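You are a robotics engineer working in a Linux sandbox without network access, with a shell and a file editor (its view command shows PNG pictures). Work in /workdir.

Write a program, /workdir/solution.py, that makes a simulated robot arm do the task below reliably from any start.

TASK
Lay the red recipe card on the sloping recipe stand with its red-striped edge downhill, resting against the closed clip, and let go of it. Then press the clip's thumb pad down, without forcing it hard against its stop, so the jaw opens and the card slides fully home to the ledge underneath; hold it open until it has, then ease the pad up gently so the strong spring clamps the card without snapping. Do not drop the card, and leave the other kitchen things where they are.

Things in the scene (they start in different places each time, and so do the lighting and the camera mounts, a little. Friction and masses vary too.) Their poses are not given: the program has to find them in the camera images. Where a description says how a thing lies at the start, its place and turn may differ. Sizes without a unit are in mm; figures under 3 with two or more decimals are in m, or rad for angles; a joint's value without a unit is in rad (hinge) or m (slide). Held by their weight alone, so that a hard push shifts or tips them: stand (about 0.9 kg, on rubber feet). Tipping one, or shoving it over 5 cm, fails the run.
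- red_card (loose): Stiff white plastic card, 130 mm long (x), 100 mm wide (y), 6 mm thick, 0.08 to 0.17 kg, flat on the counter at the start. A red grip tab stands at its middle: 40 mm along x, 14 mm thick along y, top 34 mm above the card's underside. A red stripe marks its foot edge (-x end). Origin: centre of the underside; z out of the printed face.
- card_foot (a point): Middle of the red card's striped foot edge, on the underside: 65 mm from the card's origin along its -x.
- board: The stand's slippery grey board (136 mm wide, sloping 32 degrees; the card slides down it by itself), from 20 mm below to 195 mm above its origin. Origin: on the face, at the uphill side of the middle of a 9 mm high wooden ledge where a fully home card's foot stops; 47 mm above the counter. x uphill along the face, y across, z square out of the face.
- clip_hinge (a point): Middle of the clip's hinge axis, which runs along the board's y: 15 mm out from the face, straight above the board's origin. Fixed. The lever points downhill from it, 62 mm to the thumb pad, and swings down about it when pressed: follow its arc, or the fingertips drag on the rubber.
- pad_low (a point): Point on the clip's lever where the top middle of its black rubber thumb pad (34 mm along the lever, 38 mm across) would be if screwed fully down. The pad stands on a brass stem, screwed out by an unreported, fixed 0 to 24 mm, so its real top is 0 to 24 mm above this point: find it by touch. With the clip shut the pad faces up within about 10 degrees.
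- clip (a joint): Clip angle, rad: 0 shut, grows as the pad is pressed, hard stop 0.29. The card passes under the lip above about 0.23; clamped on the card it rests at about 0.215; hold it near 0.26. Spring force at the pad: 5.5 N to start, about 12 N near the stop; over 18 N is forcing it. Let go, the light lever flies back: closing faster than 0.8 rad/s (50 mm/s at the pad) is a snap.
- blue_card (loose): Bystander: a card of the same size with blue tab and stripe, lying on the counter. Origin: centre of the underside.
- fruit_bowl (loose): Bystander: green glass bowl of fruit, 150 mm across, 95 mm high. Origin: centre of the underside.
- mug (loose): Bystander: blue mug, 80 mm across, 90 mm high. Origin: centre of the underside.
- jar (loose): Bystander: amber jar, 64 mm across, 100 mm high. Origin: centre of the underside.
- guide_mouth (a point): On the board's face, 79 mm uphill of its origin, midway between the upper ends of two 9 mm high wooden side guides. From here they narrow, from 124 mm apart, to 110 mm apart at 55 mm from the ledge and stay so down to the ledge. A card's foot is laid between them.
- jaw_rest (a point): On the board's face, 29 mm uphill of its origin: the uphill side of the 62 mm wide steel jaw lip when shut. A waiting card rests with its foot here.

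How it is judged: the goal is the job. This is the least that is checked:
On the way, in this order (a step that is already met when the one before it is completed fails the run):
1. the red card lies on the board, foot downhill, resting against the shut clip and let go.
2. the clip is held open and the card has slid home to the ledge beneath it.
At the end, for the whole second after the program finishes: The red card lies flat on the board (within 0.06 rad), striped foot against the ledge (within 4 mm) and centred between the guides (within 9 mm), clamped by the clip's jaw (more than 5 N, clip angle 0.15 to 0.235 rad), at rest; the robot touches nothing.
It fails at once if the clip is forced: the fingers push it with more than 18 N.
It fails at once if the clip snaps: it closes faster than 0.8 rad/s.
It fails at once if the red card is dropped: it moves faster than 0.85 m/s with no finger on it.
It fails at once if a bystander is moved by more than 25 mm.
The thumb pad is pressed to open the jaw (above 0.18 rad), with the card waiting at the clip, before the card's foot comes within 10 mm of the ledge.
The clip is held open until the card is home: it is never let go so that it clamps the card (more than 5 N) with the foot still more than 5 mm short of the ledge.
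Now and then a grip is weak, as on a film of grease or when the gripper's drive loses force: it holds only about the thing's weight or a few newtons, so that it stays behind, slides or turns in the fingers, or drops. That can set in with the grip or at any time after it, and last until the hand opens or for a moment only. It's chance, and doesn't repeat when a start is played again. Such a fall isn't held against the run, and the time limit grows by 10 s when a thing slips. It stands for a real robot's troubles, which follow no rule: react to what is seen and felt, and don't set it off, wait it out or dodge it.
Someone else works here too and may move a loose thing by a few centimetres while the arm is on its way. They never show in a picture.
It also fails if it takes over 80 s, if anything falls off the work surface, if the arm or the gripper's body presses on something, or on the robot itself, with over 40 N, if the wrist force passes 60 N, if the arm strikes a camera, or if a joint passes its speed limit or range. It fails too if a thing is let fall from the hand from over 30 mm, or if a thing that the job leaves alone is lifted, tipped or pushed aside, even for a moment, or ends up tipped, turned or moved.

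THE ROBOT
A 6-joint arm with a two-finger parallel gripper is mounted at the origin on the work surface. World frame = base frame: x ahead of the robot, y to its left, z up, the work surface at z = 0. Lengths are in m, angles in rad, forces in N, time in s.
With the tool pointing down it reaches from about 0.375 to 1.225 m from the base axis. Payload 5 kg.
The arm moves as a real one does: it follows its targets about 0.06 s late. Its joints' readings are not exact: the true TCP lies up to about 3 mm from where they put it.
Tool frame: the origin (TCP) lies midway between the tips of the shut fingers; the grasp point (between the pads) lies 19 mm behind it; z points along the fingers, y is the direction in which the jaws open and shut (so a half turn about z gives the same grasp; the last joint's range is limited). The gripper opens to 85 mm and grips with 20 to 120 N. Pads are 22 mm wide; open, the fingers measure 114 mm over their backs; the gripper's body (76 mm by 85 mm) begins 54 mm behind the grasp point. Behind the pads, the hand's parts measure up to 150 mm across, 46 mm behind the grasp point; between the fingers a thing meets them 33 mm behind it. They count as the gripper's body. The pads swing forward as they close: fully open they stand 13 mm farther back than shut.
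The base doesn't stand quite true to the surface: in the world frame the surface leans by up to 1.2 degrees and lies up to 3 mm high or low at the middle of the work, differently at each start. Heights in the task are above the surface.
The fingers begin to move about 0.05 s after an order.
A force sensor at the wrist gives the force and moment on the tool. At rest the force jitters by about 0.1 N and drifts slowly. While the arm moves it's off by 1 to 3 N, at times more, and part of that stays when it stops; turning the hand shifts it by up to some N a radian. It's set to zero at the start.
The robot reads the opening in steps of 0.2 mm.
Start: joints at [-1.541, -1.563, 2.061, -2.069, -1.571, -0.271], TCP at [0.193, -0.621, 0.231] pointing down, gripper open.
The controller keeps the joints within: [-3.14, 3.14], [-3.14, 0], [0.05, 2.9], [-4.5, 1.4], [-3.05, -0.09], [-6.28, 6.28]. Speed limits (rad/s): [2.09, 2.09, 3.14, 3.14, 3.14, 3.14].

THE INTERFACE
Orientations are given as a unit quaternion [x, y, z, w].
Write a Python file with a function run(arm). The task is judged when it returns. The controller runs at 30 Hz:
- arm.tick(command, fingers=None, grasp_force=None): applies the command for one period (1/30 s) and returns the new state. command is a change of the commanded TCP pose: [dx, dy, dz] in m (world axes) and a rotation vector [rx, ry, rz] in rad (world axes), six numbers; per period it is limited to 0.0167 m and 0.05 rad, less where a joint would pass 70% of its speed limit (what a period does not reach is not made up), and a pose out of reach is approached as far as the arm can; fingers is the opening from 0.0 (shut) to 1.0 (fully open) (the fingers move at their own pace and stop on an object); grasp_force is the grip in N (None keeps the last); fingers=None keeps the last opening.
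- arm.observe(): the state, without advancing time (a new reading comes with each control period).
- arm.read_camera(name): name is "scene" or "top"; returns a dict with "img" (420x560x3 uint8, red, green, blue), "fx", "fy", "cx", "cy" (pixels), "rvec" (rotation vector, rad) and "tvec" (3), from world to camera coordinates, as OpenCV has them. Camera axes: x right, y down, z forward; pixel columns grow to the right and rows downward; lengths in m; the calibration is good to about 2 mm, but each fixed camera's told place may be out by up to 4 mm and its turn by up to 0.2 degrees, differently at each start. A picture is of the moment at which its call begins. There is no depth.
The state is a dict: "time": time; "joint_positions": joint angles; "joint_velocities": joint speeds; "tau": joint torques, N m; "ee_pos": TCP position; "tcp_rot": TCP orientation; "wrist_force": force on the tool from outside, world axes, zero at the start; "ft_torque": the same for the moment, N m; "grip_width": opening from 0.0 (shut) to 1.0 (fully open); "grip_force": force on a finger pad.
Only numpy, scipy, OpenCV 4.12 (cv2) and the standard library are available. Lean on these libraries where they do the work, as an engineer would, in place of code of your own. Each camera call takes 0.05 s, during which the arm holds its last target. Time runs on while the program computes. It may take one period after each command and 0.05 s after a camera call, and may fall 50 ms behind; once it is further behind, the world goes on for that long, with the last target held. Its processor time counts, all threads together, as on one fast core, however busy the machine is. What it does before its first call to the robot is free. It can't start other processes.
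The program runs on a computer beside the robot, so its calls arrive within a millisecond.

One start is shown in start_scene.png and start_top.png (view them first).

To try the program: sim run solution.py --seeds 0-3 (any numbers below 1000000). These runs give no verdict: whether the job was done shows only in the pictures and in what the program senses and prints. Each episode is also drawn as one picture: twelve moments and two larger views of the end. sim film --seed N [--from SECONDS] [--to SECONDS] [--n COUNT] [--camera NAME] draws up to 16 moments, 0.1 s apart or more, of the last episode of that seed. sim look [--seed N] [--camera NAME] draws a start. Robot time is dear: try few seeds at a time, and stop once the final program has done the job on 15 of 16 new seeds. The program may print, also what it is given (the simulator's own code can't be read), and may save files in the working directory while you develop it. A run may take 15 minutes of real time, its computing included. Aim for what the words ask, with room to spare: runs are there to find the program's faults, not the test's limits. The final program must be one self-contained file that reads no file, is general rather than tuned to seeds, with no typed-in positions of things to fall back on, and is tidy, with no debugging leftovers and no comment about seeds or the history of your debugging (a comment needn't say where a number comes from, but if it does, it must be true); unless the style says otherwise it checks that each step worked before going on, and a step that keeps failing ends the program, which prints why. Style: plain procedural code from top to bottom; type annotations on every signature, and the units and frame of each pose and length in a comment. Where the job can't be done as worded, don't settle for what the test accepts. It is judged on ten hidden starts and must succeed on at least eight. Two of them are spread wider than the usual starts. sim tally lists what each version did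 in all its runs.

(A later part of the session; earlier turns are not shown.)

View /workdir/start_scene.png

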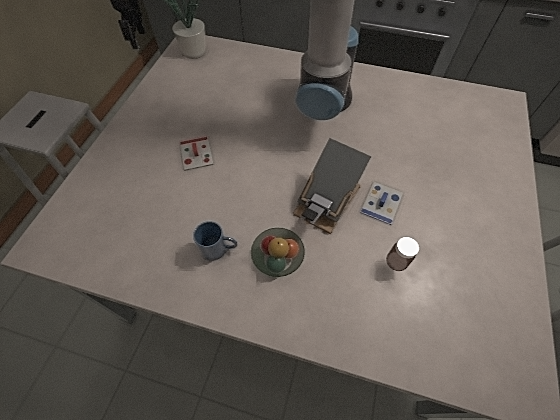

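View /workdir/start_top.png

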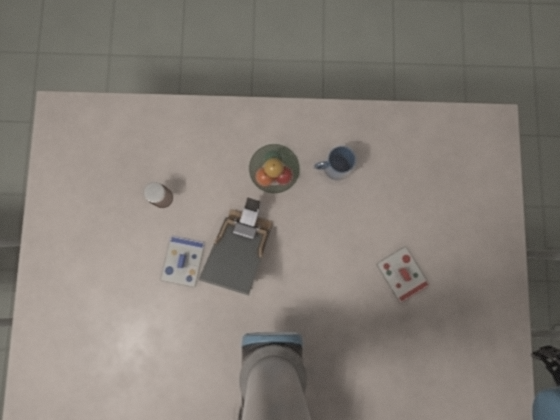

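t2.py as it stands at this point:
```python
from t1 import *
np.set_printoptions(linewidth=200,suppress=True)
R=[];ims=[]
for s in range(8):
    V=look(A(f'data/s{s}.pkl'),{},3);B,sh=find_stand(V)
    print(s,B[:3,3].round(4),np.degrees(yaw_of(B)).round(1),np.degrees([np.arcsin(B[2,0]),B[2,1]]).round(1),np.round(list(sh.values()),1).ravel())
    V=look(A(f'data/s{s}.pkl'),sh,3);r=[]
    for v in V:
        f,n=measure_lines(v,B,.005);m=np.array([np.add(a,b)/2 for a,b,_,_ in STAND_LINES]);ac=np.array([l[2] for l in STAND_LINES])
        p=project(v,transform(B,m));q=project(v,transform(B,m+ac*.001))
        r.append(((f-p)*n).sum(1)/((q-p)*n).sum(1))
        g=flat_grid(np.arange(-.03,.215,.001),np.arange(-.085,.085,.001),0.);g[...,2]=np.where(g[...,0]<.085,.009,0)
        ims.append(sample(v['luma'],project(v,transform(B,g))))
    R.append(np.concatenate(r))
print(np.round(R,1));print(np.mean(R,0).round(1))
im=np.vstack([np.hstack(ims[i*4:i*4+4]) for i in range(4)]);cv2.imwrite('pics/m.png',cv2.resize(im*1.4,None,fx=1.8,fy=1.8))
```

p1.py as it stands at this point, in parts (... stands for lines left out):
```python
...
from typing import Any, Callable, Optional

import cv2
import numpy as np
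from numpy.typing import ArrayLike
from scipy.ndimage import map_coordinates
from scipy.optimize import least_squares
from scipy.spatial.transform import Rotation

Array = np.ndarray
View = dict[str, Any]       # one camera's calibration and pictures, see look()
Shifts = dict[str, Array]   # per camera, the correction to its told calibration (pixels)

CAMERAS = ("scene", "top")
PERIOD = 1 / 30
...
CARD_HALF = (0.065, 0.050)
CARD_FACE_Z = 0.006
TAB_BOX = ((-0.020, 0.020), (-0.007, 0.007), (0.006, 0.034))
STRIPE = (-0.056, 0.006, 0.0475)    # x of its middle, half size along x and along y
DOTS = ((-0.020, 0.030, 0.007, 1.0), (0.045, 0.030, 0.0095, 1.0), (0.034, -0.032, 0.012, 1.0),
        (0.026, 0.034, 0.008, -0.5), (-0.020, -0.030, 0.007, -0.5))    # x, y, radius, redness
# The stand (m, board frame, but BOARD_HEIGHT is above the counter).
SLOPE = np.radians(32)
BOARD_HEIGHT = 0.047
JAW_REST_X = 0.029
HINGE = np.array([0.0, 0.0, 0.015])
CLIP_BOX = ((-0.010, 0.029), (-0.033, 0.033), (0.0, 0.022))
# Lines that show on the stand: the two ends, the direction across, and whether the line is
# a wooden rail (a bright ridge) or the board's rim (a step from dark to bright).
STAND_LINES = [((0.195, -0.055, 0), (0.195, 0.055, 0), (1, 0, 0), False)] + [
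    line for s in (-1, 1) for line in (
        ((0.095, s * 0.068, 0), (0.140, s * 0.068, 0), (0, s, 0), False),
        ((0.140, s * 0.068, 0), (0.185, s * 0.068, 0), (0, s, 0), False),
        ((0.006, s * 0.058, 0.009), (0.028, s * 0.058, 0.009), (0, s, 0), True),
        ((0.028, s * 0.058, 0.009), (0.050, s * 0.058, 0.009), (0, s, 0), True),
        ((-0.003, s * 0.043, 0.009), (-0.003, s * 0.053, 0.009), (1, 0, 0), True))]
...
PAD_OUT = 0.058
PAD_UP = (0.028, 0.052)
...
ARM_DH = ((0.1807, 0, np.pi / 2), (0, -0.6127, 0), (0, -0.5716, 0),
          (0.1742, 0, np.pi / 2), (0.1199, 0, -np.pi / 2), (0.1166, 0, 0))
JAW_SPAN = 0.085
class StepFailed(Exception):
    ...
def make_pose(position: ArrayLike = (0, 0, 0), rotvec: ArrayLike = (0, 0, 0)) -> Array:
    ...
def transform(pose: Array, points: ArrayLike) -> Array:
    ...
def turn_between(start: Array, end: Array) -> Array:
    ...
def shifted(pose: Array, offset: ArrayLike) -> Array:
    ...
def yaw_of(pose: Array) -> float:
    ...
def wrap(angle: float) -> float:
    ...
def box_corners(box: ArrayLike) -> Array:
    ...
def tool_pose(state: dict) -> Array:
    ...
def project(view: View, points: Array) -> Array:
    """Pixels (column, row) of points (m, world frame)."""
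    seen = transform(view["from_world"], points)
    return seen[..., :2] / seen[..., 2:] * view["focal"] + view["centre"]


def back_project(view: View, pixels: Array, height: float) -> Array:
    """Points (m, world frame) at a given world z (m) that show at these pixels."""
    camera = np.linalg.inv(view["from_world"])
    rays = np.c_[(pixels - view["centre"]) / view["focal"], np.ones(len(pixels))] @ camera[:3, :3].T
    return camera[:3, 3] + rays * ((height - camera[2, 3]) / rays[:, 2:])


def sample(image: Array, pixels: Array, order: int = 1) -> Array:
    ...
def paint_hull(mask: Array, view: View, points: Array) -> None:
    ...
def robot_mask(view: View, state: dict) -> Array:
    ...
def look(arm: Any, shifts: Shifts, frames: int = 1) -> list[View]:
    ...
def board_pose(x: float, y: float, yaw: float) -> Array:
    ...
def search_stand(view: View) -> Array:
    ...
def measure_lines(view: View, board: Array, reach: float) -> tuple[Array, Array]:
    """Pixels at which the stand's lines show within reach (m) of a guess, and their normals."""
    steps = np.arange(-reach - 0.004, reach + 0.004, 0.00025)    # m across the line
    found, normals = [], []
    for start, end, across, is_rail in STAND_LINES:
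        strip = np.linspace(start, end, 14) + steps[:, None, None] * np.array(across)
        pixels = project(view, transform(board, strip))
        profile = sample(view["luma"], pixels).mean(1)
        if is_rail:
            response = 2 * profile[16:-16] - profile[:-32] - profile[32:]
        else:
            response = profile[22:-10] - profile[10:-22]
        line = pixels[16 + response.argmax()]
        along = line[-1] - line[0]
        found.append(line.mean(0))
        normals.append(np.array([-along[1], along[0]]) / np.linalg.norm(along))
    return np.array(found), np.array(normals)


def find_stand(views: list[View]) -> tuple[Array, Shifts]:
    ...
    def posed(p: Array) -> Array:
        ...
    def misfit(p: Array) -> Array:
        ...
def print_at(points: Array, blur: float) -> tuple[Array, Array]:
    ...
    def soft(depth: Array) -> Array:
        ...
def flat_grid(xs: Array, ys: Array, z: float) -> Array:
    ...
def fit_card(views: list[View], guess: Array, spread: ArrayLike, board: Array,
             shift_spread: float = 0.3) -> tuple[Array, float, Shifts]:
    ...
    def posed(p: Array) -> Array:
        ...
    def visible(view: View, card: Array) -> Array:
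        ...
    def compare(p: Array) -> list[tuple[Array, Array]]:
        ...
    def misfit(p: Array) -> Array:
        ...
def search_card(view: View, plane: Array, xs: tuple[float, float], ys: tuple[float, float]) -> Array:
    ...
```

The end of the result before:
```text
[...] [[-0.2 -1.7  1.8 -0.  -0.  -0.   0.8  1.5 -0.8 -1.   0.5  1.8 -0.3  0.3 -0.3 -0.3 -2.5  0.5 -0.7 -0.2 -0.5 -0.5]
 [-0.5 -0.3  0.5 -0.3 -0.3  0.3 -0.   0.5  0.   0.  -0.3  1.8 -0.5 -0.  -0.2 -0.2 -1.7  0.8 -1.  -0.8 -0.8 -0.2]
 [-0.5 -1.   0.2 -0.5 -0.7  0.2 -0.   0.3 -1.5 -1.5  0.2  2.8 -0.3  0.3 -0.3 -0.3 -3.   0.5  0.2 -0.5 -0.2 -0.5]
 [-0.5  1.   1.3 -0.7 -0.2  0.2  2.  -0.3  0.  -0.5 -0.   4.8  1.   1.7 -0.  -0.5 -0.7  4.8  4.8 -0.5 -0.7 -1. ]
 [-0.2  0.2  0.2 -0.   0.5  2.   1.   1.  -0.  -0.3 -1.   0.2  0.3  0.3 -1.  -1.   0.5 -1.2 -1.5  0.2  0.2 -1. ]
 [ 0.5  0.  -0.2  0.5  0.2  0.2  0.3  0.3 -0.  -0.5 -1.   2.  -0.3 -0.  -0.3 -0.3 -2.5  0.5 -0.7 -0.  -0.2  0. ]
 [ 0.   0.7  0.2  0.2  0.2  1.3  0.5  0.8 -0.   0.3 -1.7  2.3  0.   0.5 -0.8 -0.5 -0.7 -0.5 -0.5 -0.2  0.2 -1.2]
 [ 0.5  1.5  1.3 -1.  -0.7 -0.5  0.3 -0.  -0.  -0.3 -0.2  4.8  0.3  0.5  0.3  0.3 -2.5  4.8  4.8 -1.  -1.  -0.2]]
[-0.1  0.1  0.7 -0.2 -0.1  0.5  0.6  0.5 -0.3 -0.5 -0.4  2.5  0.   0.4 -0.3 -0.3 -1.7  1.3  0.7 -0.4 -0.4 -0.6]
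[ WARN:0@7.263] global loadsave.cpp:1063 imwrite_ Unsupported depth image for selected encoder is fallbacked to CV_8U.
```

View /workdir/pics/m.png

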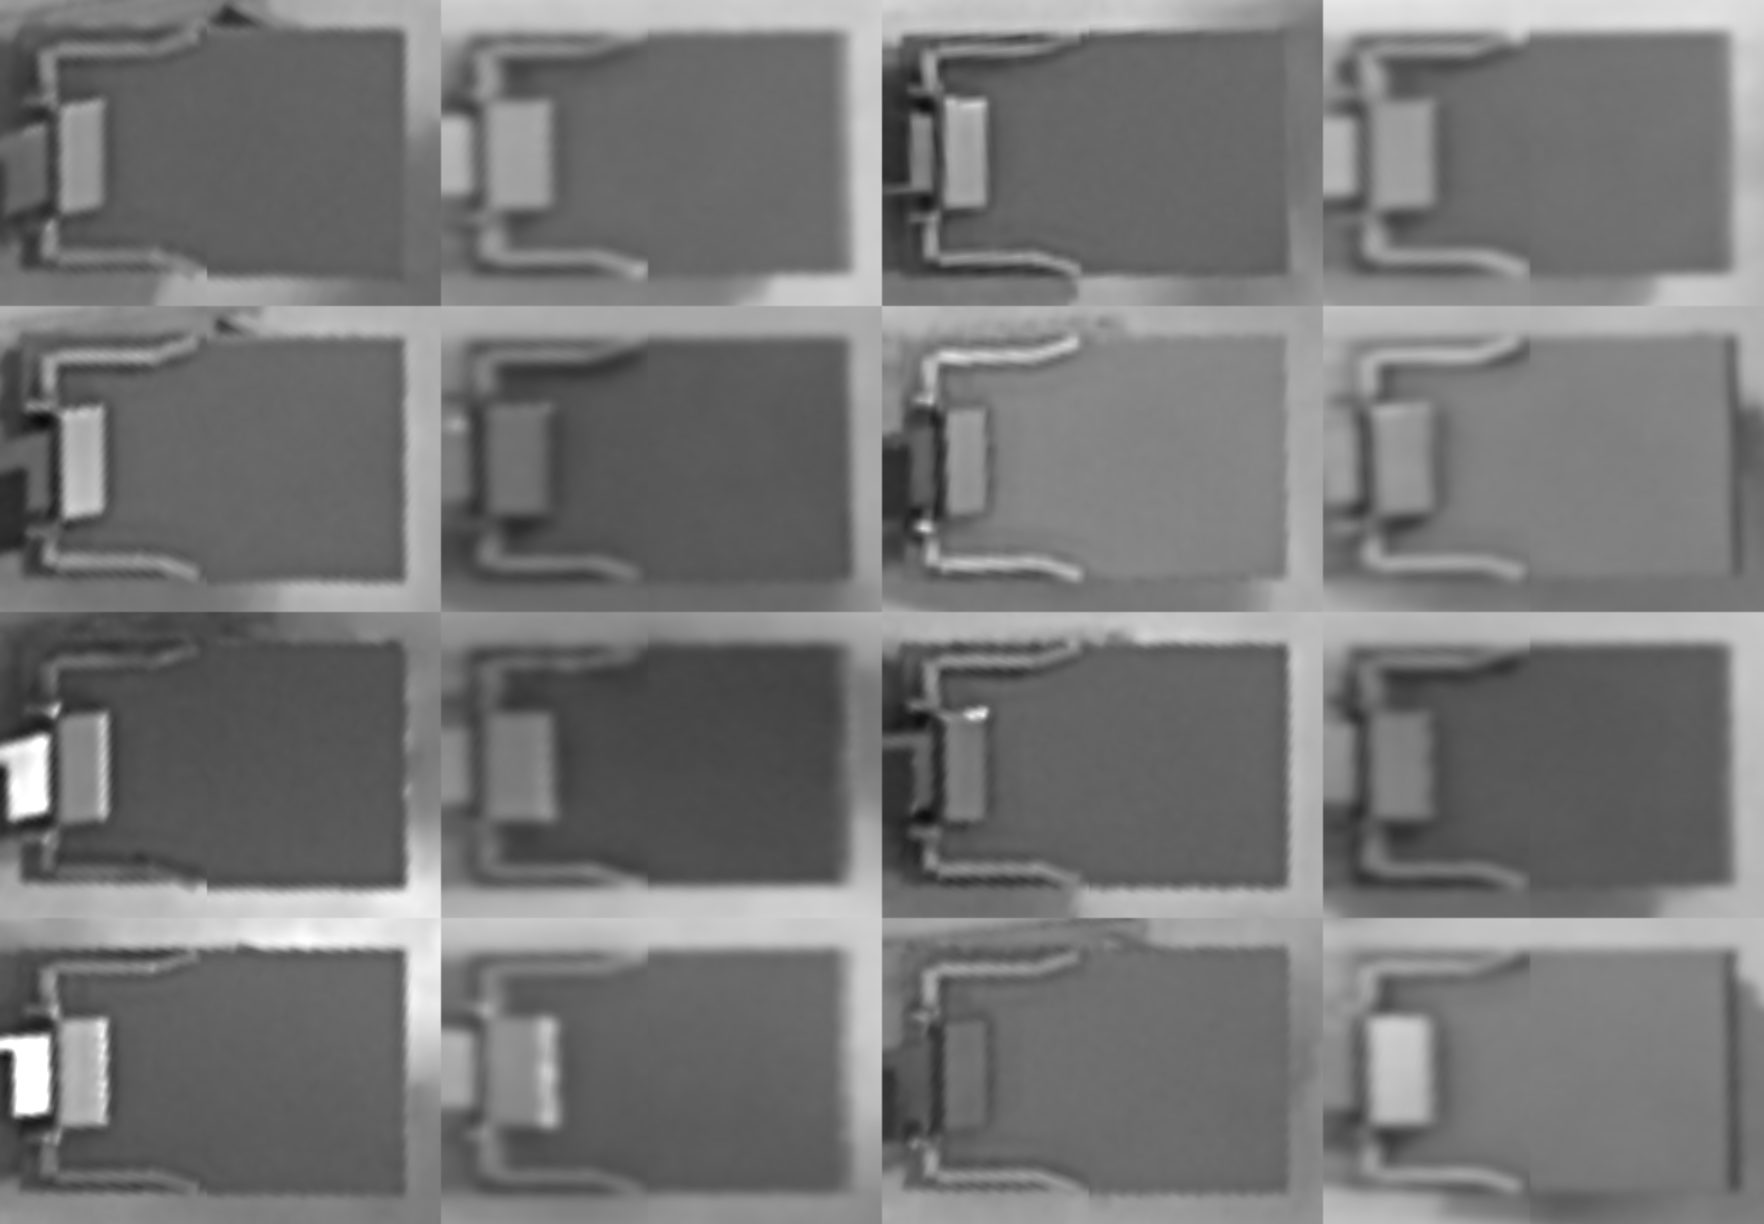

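```bash
cd /workdir; python3 - <<'E'
s=open('p1.py').read()
s=s.replace("""        else:
            response = profile[22:-10] - profile[10:-22]
        line = pixels[16 + response.argmax()]
""","""            peak = response.argmax()
        else:    # the innermost clear step: beyond it lie the board's side and shadows
            response = np.abs(profile[22:-10] - profile[10:-22])
            peaks = find_peaks(response, height=0.5 * response.max())[0]
            peak = peaks[0] if len(peaks) else response.argmax()
        line = pixels[16 + peak]
""").replace("from scipy.spatial","from scipy.signal import find_peaks\nfrom scipy.spatial").replace("a step from dark to bright","a step in brightness")
open('p1.py','w').write(s)
E
python3 t2.py 2>/dev/null| tail -18
cat > log.py <<'E'

# ---- development wrapper
import pickle, os, builtins, traceback
_run = run
class _Rec:
    def __init__(s,a): s.a=a; s.S=[]; s.I=[]; s.C=[]
    def tick(s,c,fingers=None,grasp_force=None):
        st=s.a.tick(c,fingers,grasp_force); s.S.append(st); s.C.append(np.array(c,float)); return st
    def observe(s): return s.a.observe()
    def read_camera(s,n):
        st=s.a.observe(); r=s.a.read_camera(n); s.I.append((n,st,r)); return r
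def run(arm):
    global print
    r=_Rec(arm)
    print=lambda *a: builtins.print('%.1f'%arm.observe()['time'],*a)
    np.set_printoptions(precision=4,suppress=True,linewidth=200)
    try: _run(r)
    finally:
        key='%.4f'%r.I[0][2]['tvec'][0]
        builtins.print('key',key)
        pickle.dump((r.S,r.C,r.I),open('data/r%s.pkl'%key,'wb'))
E
cat > p2.py <<'E'


def hold(arm, seconds, fingers=None):
    return [arm.tick(np.zeros(6), fingers) for _ in range(round(seconds/PERIOD))]

def step(arm, a, b):
    return arm.tick(np.r_[b[:3,3]-a[:3,3], turn_between(a,b)])

def move(arm, target, speed=0.4, turn_speed=1.3):
    for _ in range(3):
        start = tool_pose(arm.observe())
        if np.linalg.norm(start[:3,3]-target[:3,3])<0.0005 and np.linalg.norm(turn_between(start,target))<0.003: break
        swing = wrap(np.arctan2(target[1,3],target[0,3])-np.arctan2(start[1,3],start[0,3]))
        end = make_pose(rotvec=(0,0,-swing))@target
        turn = turn_between(start,end)
        length=np.linalg.norm(start[:3,3]-target[:3,3])
        T = max(1.57*length/speed, 1.57*np.linalg.norm(turn)/turn_speed,1.57*np.linalg.norm(turn+(0,0,swing))/turn_speed, np.sqrt(5*length/1.2),0.2)
        last=start
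        for s in (1-np.cos(np.linspace(0,np.pi,int(T/PERIOD)+2)[1:]))/2:
            p=make_pose(start[:3,3]+s*(end[:3,3]-start[:3,3]), s*turn)@shifted(start,-start[:3,3])
            p=make_pose(rotvec=(0,0,s*swing))@p
            step(arm,last,p);last=p
        hold(arm,0.25)

def force(arm):
    return np.mean([s['wrist_force'] for s in hold(arm,0.2)],0)

def probe(arm,d,dist,speed,thr):
    f0=force(arm)
    for i in range(int(dist/speed/PERIOD)):
        s=arm.tick(np.r_[d*speed*PERIOD,0,0,0])
        if (f0-s['wrist_force'])@d>thr:
            hold(arm,.3);print('touch',i*speed*PERIOD,s['ee_pos'],force(arm)-f0);return tool_pose(s)
    print('no touch');return tool_pose(s)

def run(arm):
    board,sh=find_stand(look(arm,{},2));V=look(arm,sh,2)
    g=search_card(V[1],np.eye(4),(0.05,1.0),(-.7,.7));card,m,e=fit_card(V,g,(.02,.02,.005,.012,.012,.2),board,.8)
    print(board,card,m)
    flip=make_pose(rotvec=(0,np.pi,0))
    G=make_pose((0,0,.011))@flip
    arm.tick(np.zeros(6),.5,60)
    move(arm,shifted(card@G,(0,0,.2)))
    look(arm,sh)
    move(arm,shifted(card@G,(0,0,.06)))
    V=look(arm,sh);card,m,e=fit_card(V,card,(.02,.02,.001,.003,.003,.2),board,.5);print(card[:3,3],m)
    move(arm,shifted(card@G,(0,0,.02)))
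    t=probe(arm,np.array([0,0,-1.]),.05,.012,3)
    move(arm,shifted(t,(0,0,.008)))
    s=hold(arm,.8,0)[-1];print(s['grip_width']*85,s['grip_force'])
    t=tool_pose(s);G=np.linalg.inv(card)@t;G[2,3]=.010;print(G[:3,3])
    def chk():
        c=tool_pose(arm.observe())@np.linalg.inv(G);c2,m,e=fit_card(look(arm,sh,2),c,(.01,.01,.005,.02,.05,.03),board);d=np.linalg.inv(c)@c2
        print('inhand',d[:3,3],turn_between(np.eye(4),d),m,force(arm))
    chk()
    move(arm,shifted(t,(0,0,.17)));chk()
    t2=make_pose(t[:3,3]+(0,0,.17),(0,0,yaw_of(board)))@flip
    move(arm,t2);chk()
    move(arm,board@make_pose((.135,0,.05))@G);chk()
    move(arm,board@make_pose((.135,0,.015))@G);chk()
    t=probe(arm,-board[:3,2],.035,.008,2.5);print(np.linalg.inv(board)@t@np.linalg.inv(G))
    move(arm,shifted(t,board[:3,2]*.002))
    t=probe(arm,-board[:3,0],.05,.012,2.5);print(np.linalg.inv(board)@t@np.linalg.inv(G))
    move(arm,shifted(t,board[:3,0]*.001));chk()
    hold(arm,.6,.5)
    move(arm,shifted(t,board[:3,2]*.06))
    L=board@make_pose(HINGE,(0,SLOPE,0))
    def chk():
        c2,m,e=fit_card(look(arm,sh,2),board@make_pose((.085,0,0)),(.02,.005,.002,.01,.01,.03),board);print('onboard',(np.linalg.inv(board)@c2)[:3,3],m)
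    arm.tick(np.zeros(6),0)
    move(arm,L@make_pose((-PAD_OUT,0,.11))@flip);chk()
    move(arm,L@make_pose((-PAD_OUT,0,.07))@flip)
    t=probe(arm,-L[:3,2],.06,.012,2.5);print((np.linalg.inv(L)@t)[:3,3])
    move(arm,t);chk()
    t=tool_pose(arm.observe());last=t;f0=force(arm)
    for a in np.r_[np.arange(0,.262,.004),-1,np.arange(.26,-.03,-.004)]:
        if a==-1: print(force(arm));chk();continue
        p=L@make_pose(rotvec=(0,-a,0))@np.linalg.inv(L)@t;step(arm,last,p);last=p
    move(arm,shifted(last,(0,0,.1)));chk()
E
cat p1.py p2.py log.py > dev.py; sim run dev.py --seeds 0-1
```

```text
0 [ 0.5612 -0.078   0.0482] 161.2 [31.8 -0. ] [-0.2 -1.4 -0.2 -1.8]
1 [ 0.5689 -0.008   0.0465] -161.4 [31.7 -0.1] [-1.   1.  -1.   0.5]
2 [ 0.5638 -0.0494  0.0467] 164.5 [31.7 -0.2] [ 0.6  0.5  0.4 -0.9]
3 [ 0.5437 -0.0857  0.0453] -176.6 [31.8 -0. ] [0.2 0.7 0.5 0.1]
4 [ 0.6217 -0.0213  0.0469] 163.1 [32.   0.2] [-0.3 -0.4  0.3  0. ]
5 [0.5433 0.06   0.0476] 172.0 [31.8 -0.1] [-0.6  0.4 -0.2  0.1]
6 [0.6098 0.0611 0.0469] 175.2 [32.1  0.1] [ 0.  -0.1  0.4  0.4]
7 [ 0.6034 -0.0603  0.047 ] 169.1 [31.9  0. ] [ 0.4 -0.4  0.6 -0. ]
[[-0.2 -1.7  1.8 -0.2  0.   0.2  0.8  1.5 -0.8 -1.   0.5  1.8 -0.3  0.3 -0.5 -0.3 -2.5  0.5 -0.7 -0.2 -0.2 -0.5]
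 [-0.5 -0.3  0.5 -0.3 -0.3  0.3 -0.   0.5  0.   0.  -0.3  1.8 -0.5 -0.  -0.2 -0.2 -1.7  0.8 -1.  -0.8 -0.8 -0.2]
 [-0.5 -1.   0.2 -0.5 -0.7  0.2 -0.   0.3 -1.5 -1.5  0.2  2.8 -0.3  0.3 -0.3 -0.3 -3.   0.5  0.2 -0.5 -0.2 -0.5]
 [-0.2  0.   0.  -0.2  0.   0.7 -1.3  1.5  0.  -0.3 -0.7  0.5 -0.8 -0.5 -0.3 -1.3  0.5 -1.2 -2.  -0.  -0.  -2. ]
 [-0.2  0.2  0.2 -0.   0.5  2.   1.   1.  -0.  -0.3 -1.   0.2  0.3  0.3 -1.  -1.   0.5 -1.2 -1.5  0.2  0.2 -1. ]
 [ 0.5  0.  -0.2  0.5  0.2  0.2  0.3  0.3 -0.  -0.5 -1.   2.  -0.3 -0.  -0.3 -0.3 -2.5  0.5 -0.7 -0.  -0.2  0. ]
 [-0.   0.7  0.2  0.2  0.2  1.5  0.5  0.8  0.3  0.3 -1.5 -0.5 -0.   0.3 -0.8 -0.5  0.7 -0.5 -0.5  0.   0.2  0.2]
 [ 0.7  1.3  0.7 -0.5 -0.5  0.2  0.8  0.8 -0.3 -0.5 -0.5  0.5 -1.  -1.5 -0.3 -0.5 -0.5 -0.5 -2.5 -0.5 -0.  -0.2]]
[-0.1 -0.1  0.4 -0.1 -0.1  0.7  0.2  0.8 -0.3 -0.5 -0.5  1.1 -0.3 -0.1 -0.4 -0.5 -1.1 -0.2 -1.1 -0.2 -0.1 -0.5]
seed 0: ran (42.54 s, 0.84 s of it while the program computed)
  peaks (forces smoothed over 0.04 s; joint_speed as a share of its limit): {'wrist_N': 24.63, 'joint_speed': 0.42}
  printed:
    0.7 [[-0.8043 -0.3227  0.499   0.5612]
     [ 0.2741 -0.9465 -0.1703 -0.078 ]
     [ 0.5272 -0.0002  0.8497  0.0481]
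     [ 0.      0.      0.      1.    ]] [[-0.1118  0.9937  0.0027  0.4362]
     [-0.9937 -0.1118 -0.0042  0.2502]
     [-0.0039 -0.0031  1.      0.0066]
     [ 0.      0.      0.      1.    ]] 0.9141576263070352
    5.8 [0.4354 0.2509 0.0057] 0.8560572685450883
    9.4 touch 0.026 [0.4355 0.2509 0.0109] [-5.7323 -1.6725 21.1864]
    11.2 12.732084309133487 59.61034834384918
    11.2 [-0.0001  0.0004  0.01  ]
    11.6 inhand [-0.0003 -0.0011 -0.0024] [ 0.0266 -0.0042 -0.0206] 0.6194053152515813 [ -5.2723 -11.6427   4.3394]
    13.6 inhand [ 0.0001 -0.0031 -0.0036] [-0.      0.0103 -0.0051] 0.6670740543160888 [ -4.7333 -11.795   -1.7216]
    16.5 inhand [ 0.0021 -0.0005 -0.0014] [-0.0131 -0.0038 -0.0175] 0.8144509175314792 [-5.8352 -1.4835 -1.8268]
    18.5 inhand [ 0.0019  0.0005 -0.0036] [ 0.0005 -0.0092 -0.0112] 0.9661933093173255 [-5.2623 -1.4168  1.6008]
    19.6 inhand [ 0.0021  0.0003 -0.003 ] [ 0.0162 -0.002  -0.007 ] 0.9688100446677417 [-4.8875 -1.9668  1.5918]
    21.2 touch 0.006666666666666667 [ 0.462  -0.0446  0.135 ] [ 1.7419 -0.6336  4.8431]
    21.2 [[ 1.      0.      0.0003  0.1349]
     [-0.      1.     -0.      0.    ]
     [-0.0003  0.      1.      0.0086]
     [ 0.      0.      0.      1.    ]]
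    26.1 touch 0.0444 [ 0.4982 -0.0569  0.1131] [-7.8508  1.395  11.0437]
    26.1 [[ 1.     -0.     -0.0005  0.0909]
     [ 0.      1.     -0.      0.    ]
     [ 0.0005  0.      1.      0.0102]
     [ 0.      0.      0.      1.    ]]
    27.1 inhand [ 0.0019 -0.0001 -0.0039] [ 0.0041 -0.0095  0.009 ] 0.9668586565129637 [-5.4143 -1.8752  1.6013]
    29.7 onboard [ 0.093  -0.      0.0027] 0.9714923093826007
    34.0 touch 0.0336 [ 0.6235 -0.0993  0.0977] [-1.0666  0.5774  4.9291]
    34.0 [-0.0581  0.      0.0366]
    34.2 onboard [0.0932 0.0004 0.001 ] 0.9563861979851908
    36.8 [-8.4967  0.5022 10.2789]
    37.1 onboard [0.0647 0.     0.0031] 0.953259289086343
    41.2 onboard [ 0.0649  0.0023 -0.0013] 0.9515379183126335
    key 0.1478
seed 1: ran (38.97 s, 0.77 s of it while the program computed)
  peaks (forces smoothed over 0.04 s; joint_speed as a share of its limit): {'wrist_N': 18.8, 'joint_speed': 0.37}
  printed:
    0.8 [[-0.806   0.3184  0.499   0.5691]
     [-0.2713 -0.948   0.1666 -0.008 ]
     [ 0.5261 -0.0011  0.8504  0.0464]
     [ 0.      0.      0.      1.    ]] [[-0.8593  0.5114 -0.0013  0.467 ]
     [-0.5114 -0.8593  0.0084  0.1928]
     [ 0.0032  0.0079  1.      0.0028]
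     [ 0.      0.      0.      1.    ]] 0.8831568886155724
    5.8 [0.4659 0.1929 0.0011] 0.7001522110399978
    9.3 touch 0.0248 [0.4659 0.193  0.0075] [-3.2031 -0.0394 16.4841]
    11.1 12.732084309133487 58.95982325077057
    11.1 [-0.0003  0.0001  0.01  ]
    11.6 inhand [-0.0036 -0.0021  0.0013] [-0.0014 -0.0213 -0.0242] 0.39970776911076905 [-0.0081  6.5512  5.9851]
    13.6 inhand [-0.0038 -0.0003  0.0006] [ 0.007  -0.0313 -0.0176] 0.4442321864853206 [ 0.3578  7.1158 -1.0946]
    14.6 inhand [-0.0024 -0.0021 -0.0021] [ 0.0014 -0.0202 -0.0282] 0.5501537185741947 [ 0.738   6.3154 -1.4263]
    16.3 inhand [-0.0029 -0.0037 -0.0024] [-0.0003 -0.012  -0.0104] 0.826569594743289 [ 1.7071  6.8071 -3.9671]
    17.4 inhand [-0.0026 -0.0043 -0.0037] [ 0.0033 -0.0237 -0.0102] 0.8114955316378294 [ 1.8755  6.6281 -3.8976]
    18.9 touch 0.0061333333333333335 [ 0.4701 -0.0416  0.1335] [1.9443 1.6452 4.8924]
    18.9 [[ 1.      0.0001  0.0002  0.135 ]
     [-0.0001  1.     -0.0001  0.0001]
     [-0.0002  0.0001  1.      0.0091]
     [ 0.      0.      0.      1.    ]]
    23.4 touch 0.039599999999999996 [ 0.5025 -0.0305  0.1143] [-6.0569 -0.9834  9.2971]
    23.4 [[ 1.     -0.0001 -0.0006  0.0957]
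     [ 0.0001  1.      0.0002 -0.0001]
     [ 0.0006 -0.0002  1.      0.0107]
     [ 0.      0.      0.      1.    ]]
    24.3 inhand [-0.0025 -0.004  -0.0008] [-0.0064 -0.0178 -0.0151] 0.821370399279883 [ 2.0152  6.8238 -3.7   ]
    26.9 onboard [0.085 0.    0.   ] 0.0
    30.5 touch 0.026 [0.6314 0.0128 0.1037] [-0.7941  0.8103  5.0494]
    30.5 [-0.0581  0.      0.0442]
    30.7 onboard [0.085 0.    0.   ] 0.0
    33.3 [-1.5905  6.6085  7.0547]
    33.5 onboard [0.085 0.    0.   ] 0.0
    37.5 onboard [0.085 0.    0.   ] 0.0
    key 0.1027
seed 0 drawn, picture: /workdir/pics/film_10_0.png
seed 1 drawn, picture: /workdir/pics/film_10_1.png
2 run
```

View /workdir/pics/film_10_0.png

```bash
cd /workdir; cat > plot.py <<'E'
import pickle,sys,numpy as np,cv2
sys.path.insert(0,'.')
try: from solution import *
except ImportError: from p1 import *
def plot(key,t0=0,t1=99):
    S,C,I=pickle.load(open(f'data/r{key}.pkl','rb'));S=[s for s in S if t0<=s['time']<=t1]
    t=np.array([s['time'] for s in S]);im=np.full((1000,1800,3),255,'u1')
    X=lambda t_:(40+(t_-t[0])/(t[-1]-t[0])*1750)
    for k,(v,lo,hi,st) in enumerate([([s['wrist_force'] for s in S],-15,25,5),([s['ft_torque'] for s in S],-2,2,.5),([[s['ee_pos'][2]*300,s['grip_width']*85,s['grip_force']] for s in S],0,90,10)]):
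        y0,h=[(0,500),(500,250),(750,240)][k];Y=lambda a:y0+h-(a-lo)/(hi-lo)*h
        for g in np.arange(lo,hi,st): cv2.line(im,(40,int(Y(g))),(1800,int(Y(g))),(220,)*3);cv2.putText(im,'%g'%g,(0,int(Y(g))),0,.4,0)
        for c,col in zip(np.array(v).T,[(0,0,255),(0,150,0),(255,0,0)]): cv2.polylines(im,[np.c_[X(t),Y(c)].astype('i4')],False,col,1,16)
    for g in range(int(t[0])+1,int(t[-1])+1): cv2.putText(im,str(g),(int(X(g))-4,998),0,.4,0);cv2.line(im,(int(X(g)),490),(int(X(g)),500),0)
    cv2.imwrite('pics/p.png',im)
    rows={'scene':[],'top':[]};last={'scene':-1,'top':-1}
    for n,s,r in I:
        if s['time']-last[n]<.35 or not t0<=s['time']<=t1: continue
        last[n]=s['time']
        v={'from_world':make_pose(r['tvec'],r['rvec']),'focal':np.array([r['fx'],r['fy']]),'centre':np.array([r['cx'],r['cy']]),'luma':r['img'][...,0]}
        a=np.clip(r['img'][...,::-1]*1.3,0,255).astype('u1');m=robot_mask(v,s)
        a=cv2.resize(a,None,fx=2,fy=2,interpolation=cv2.INTER_CUBIC);cv2.drawContours(a,cv2.findContours(cv2.resize(m,None,fx=2,fy=2),0,1)[0],-1,(0,255,255),1)
        c=project(v,s['ee_pos'])*2;a=cv2.getRectSubPix(a,(290,290),(float(c[0]),float(c[1])));cv2.putText(a,'%.1f'%s['time'],(2,14),0,.5,(0,255,0));rows[n].append(a)
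    L=[a for p in zip(rows['scene'],rows['top']) for a in p][:36];L+=[L[0]*0]*(-len(L)%6)
    cv2.imwrite('pics/i.png',np.vstack([np.hstack(L[i:i+6]) for i in range(0,len(L),6)]))
if __name__=='__main__': plot(sys.argv[1],*map(float,sys.argv[2:]))
E
python3 plot.py 0.1027; cp pics/i.png pics/i1.png;cp pics/p.png pics/p1.png; python3 plot.py 0.1478
```

View /workdir/pics/p.png

View /workdir/pics/i.png

View /workdir/pics/i1.png

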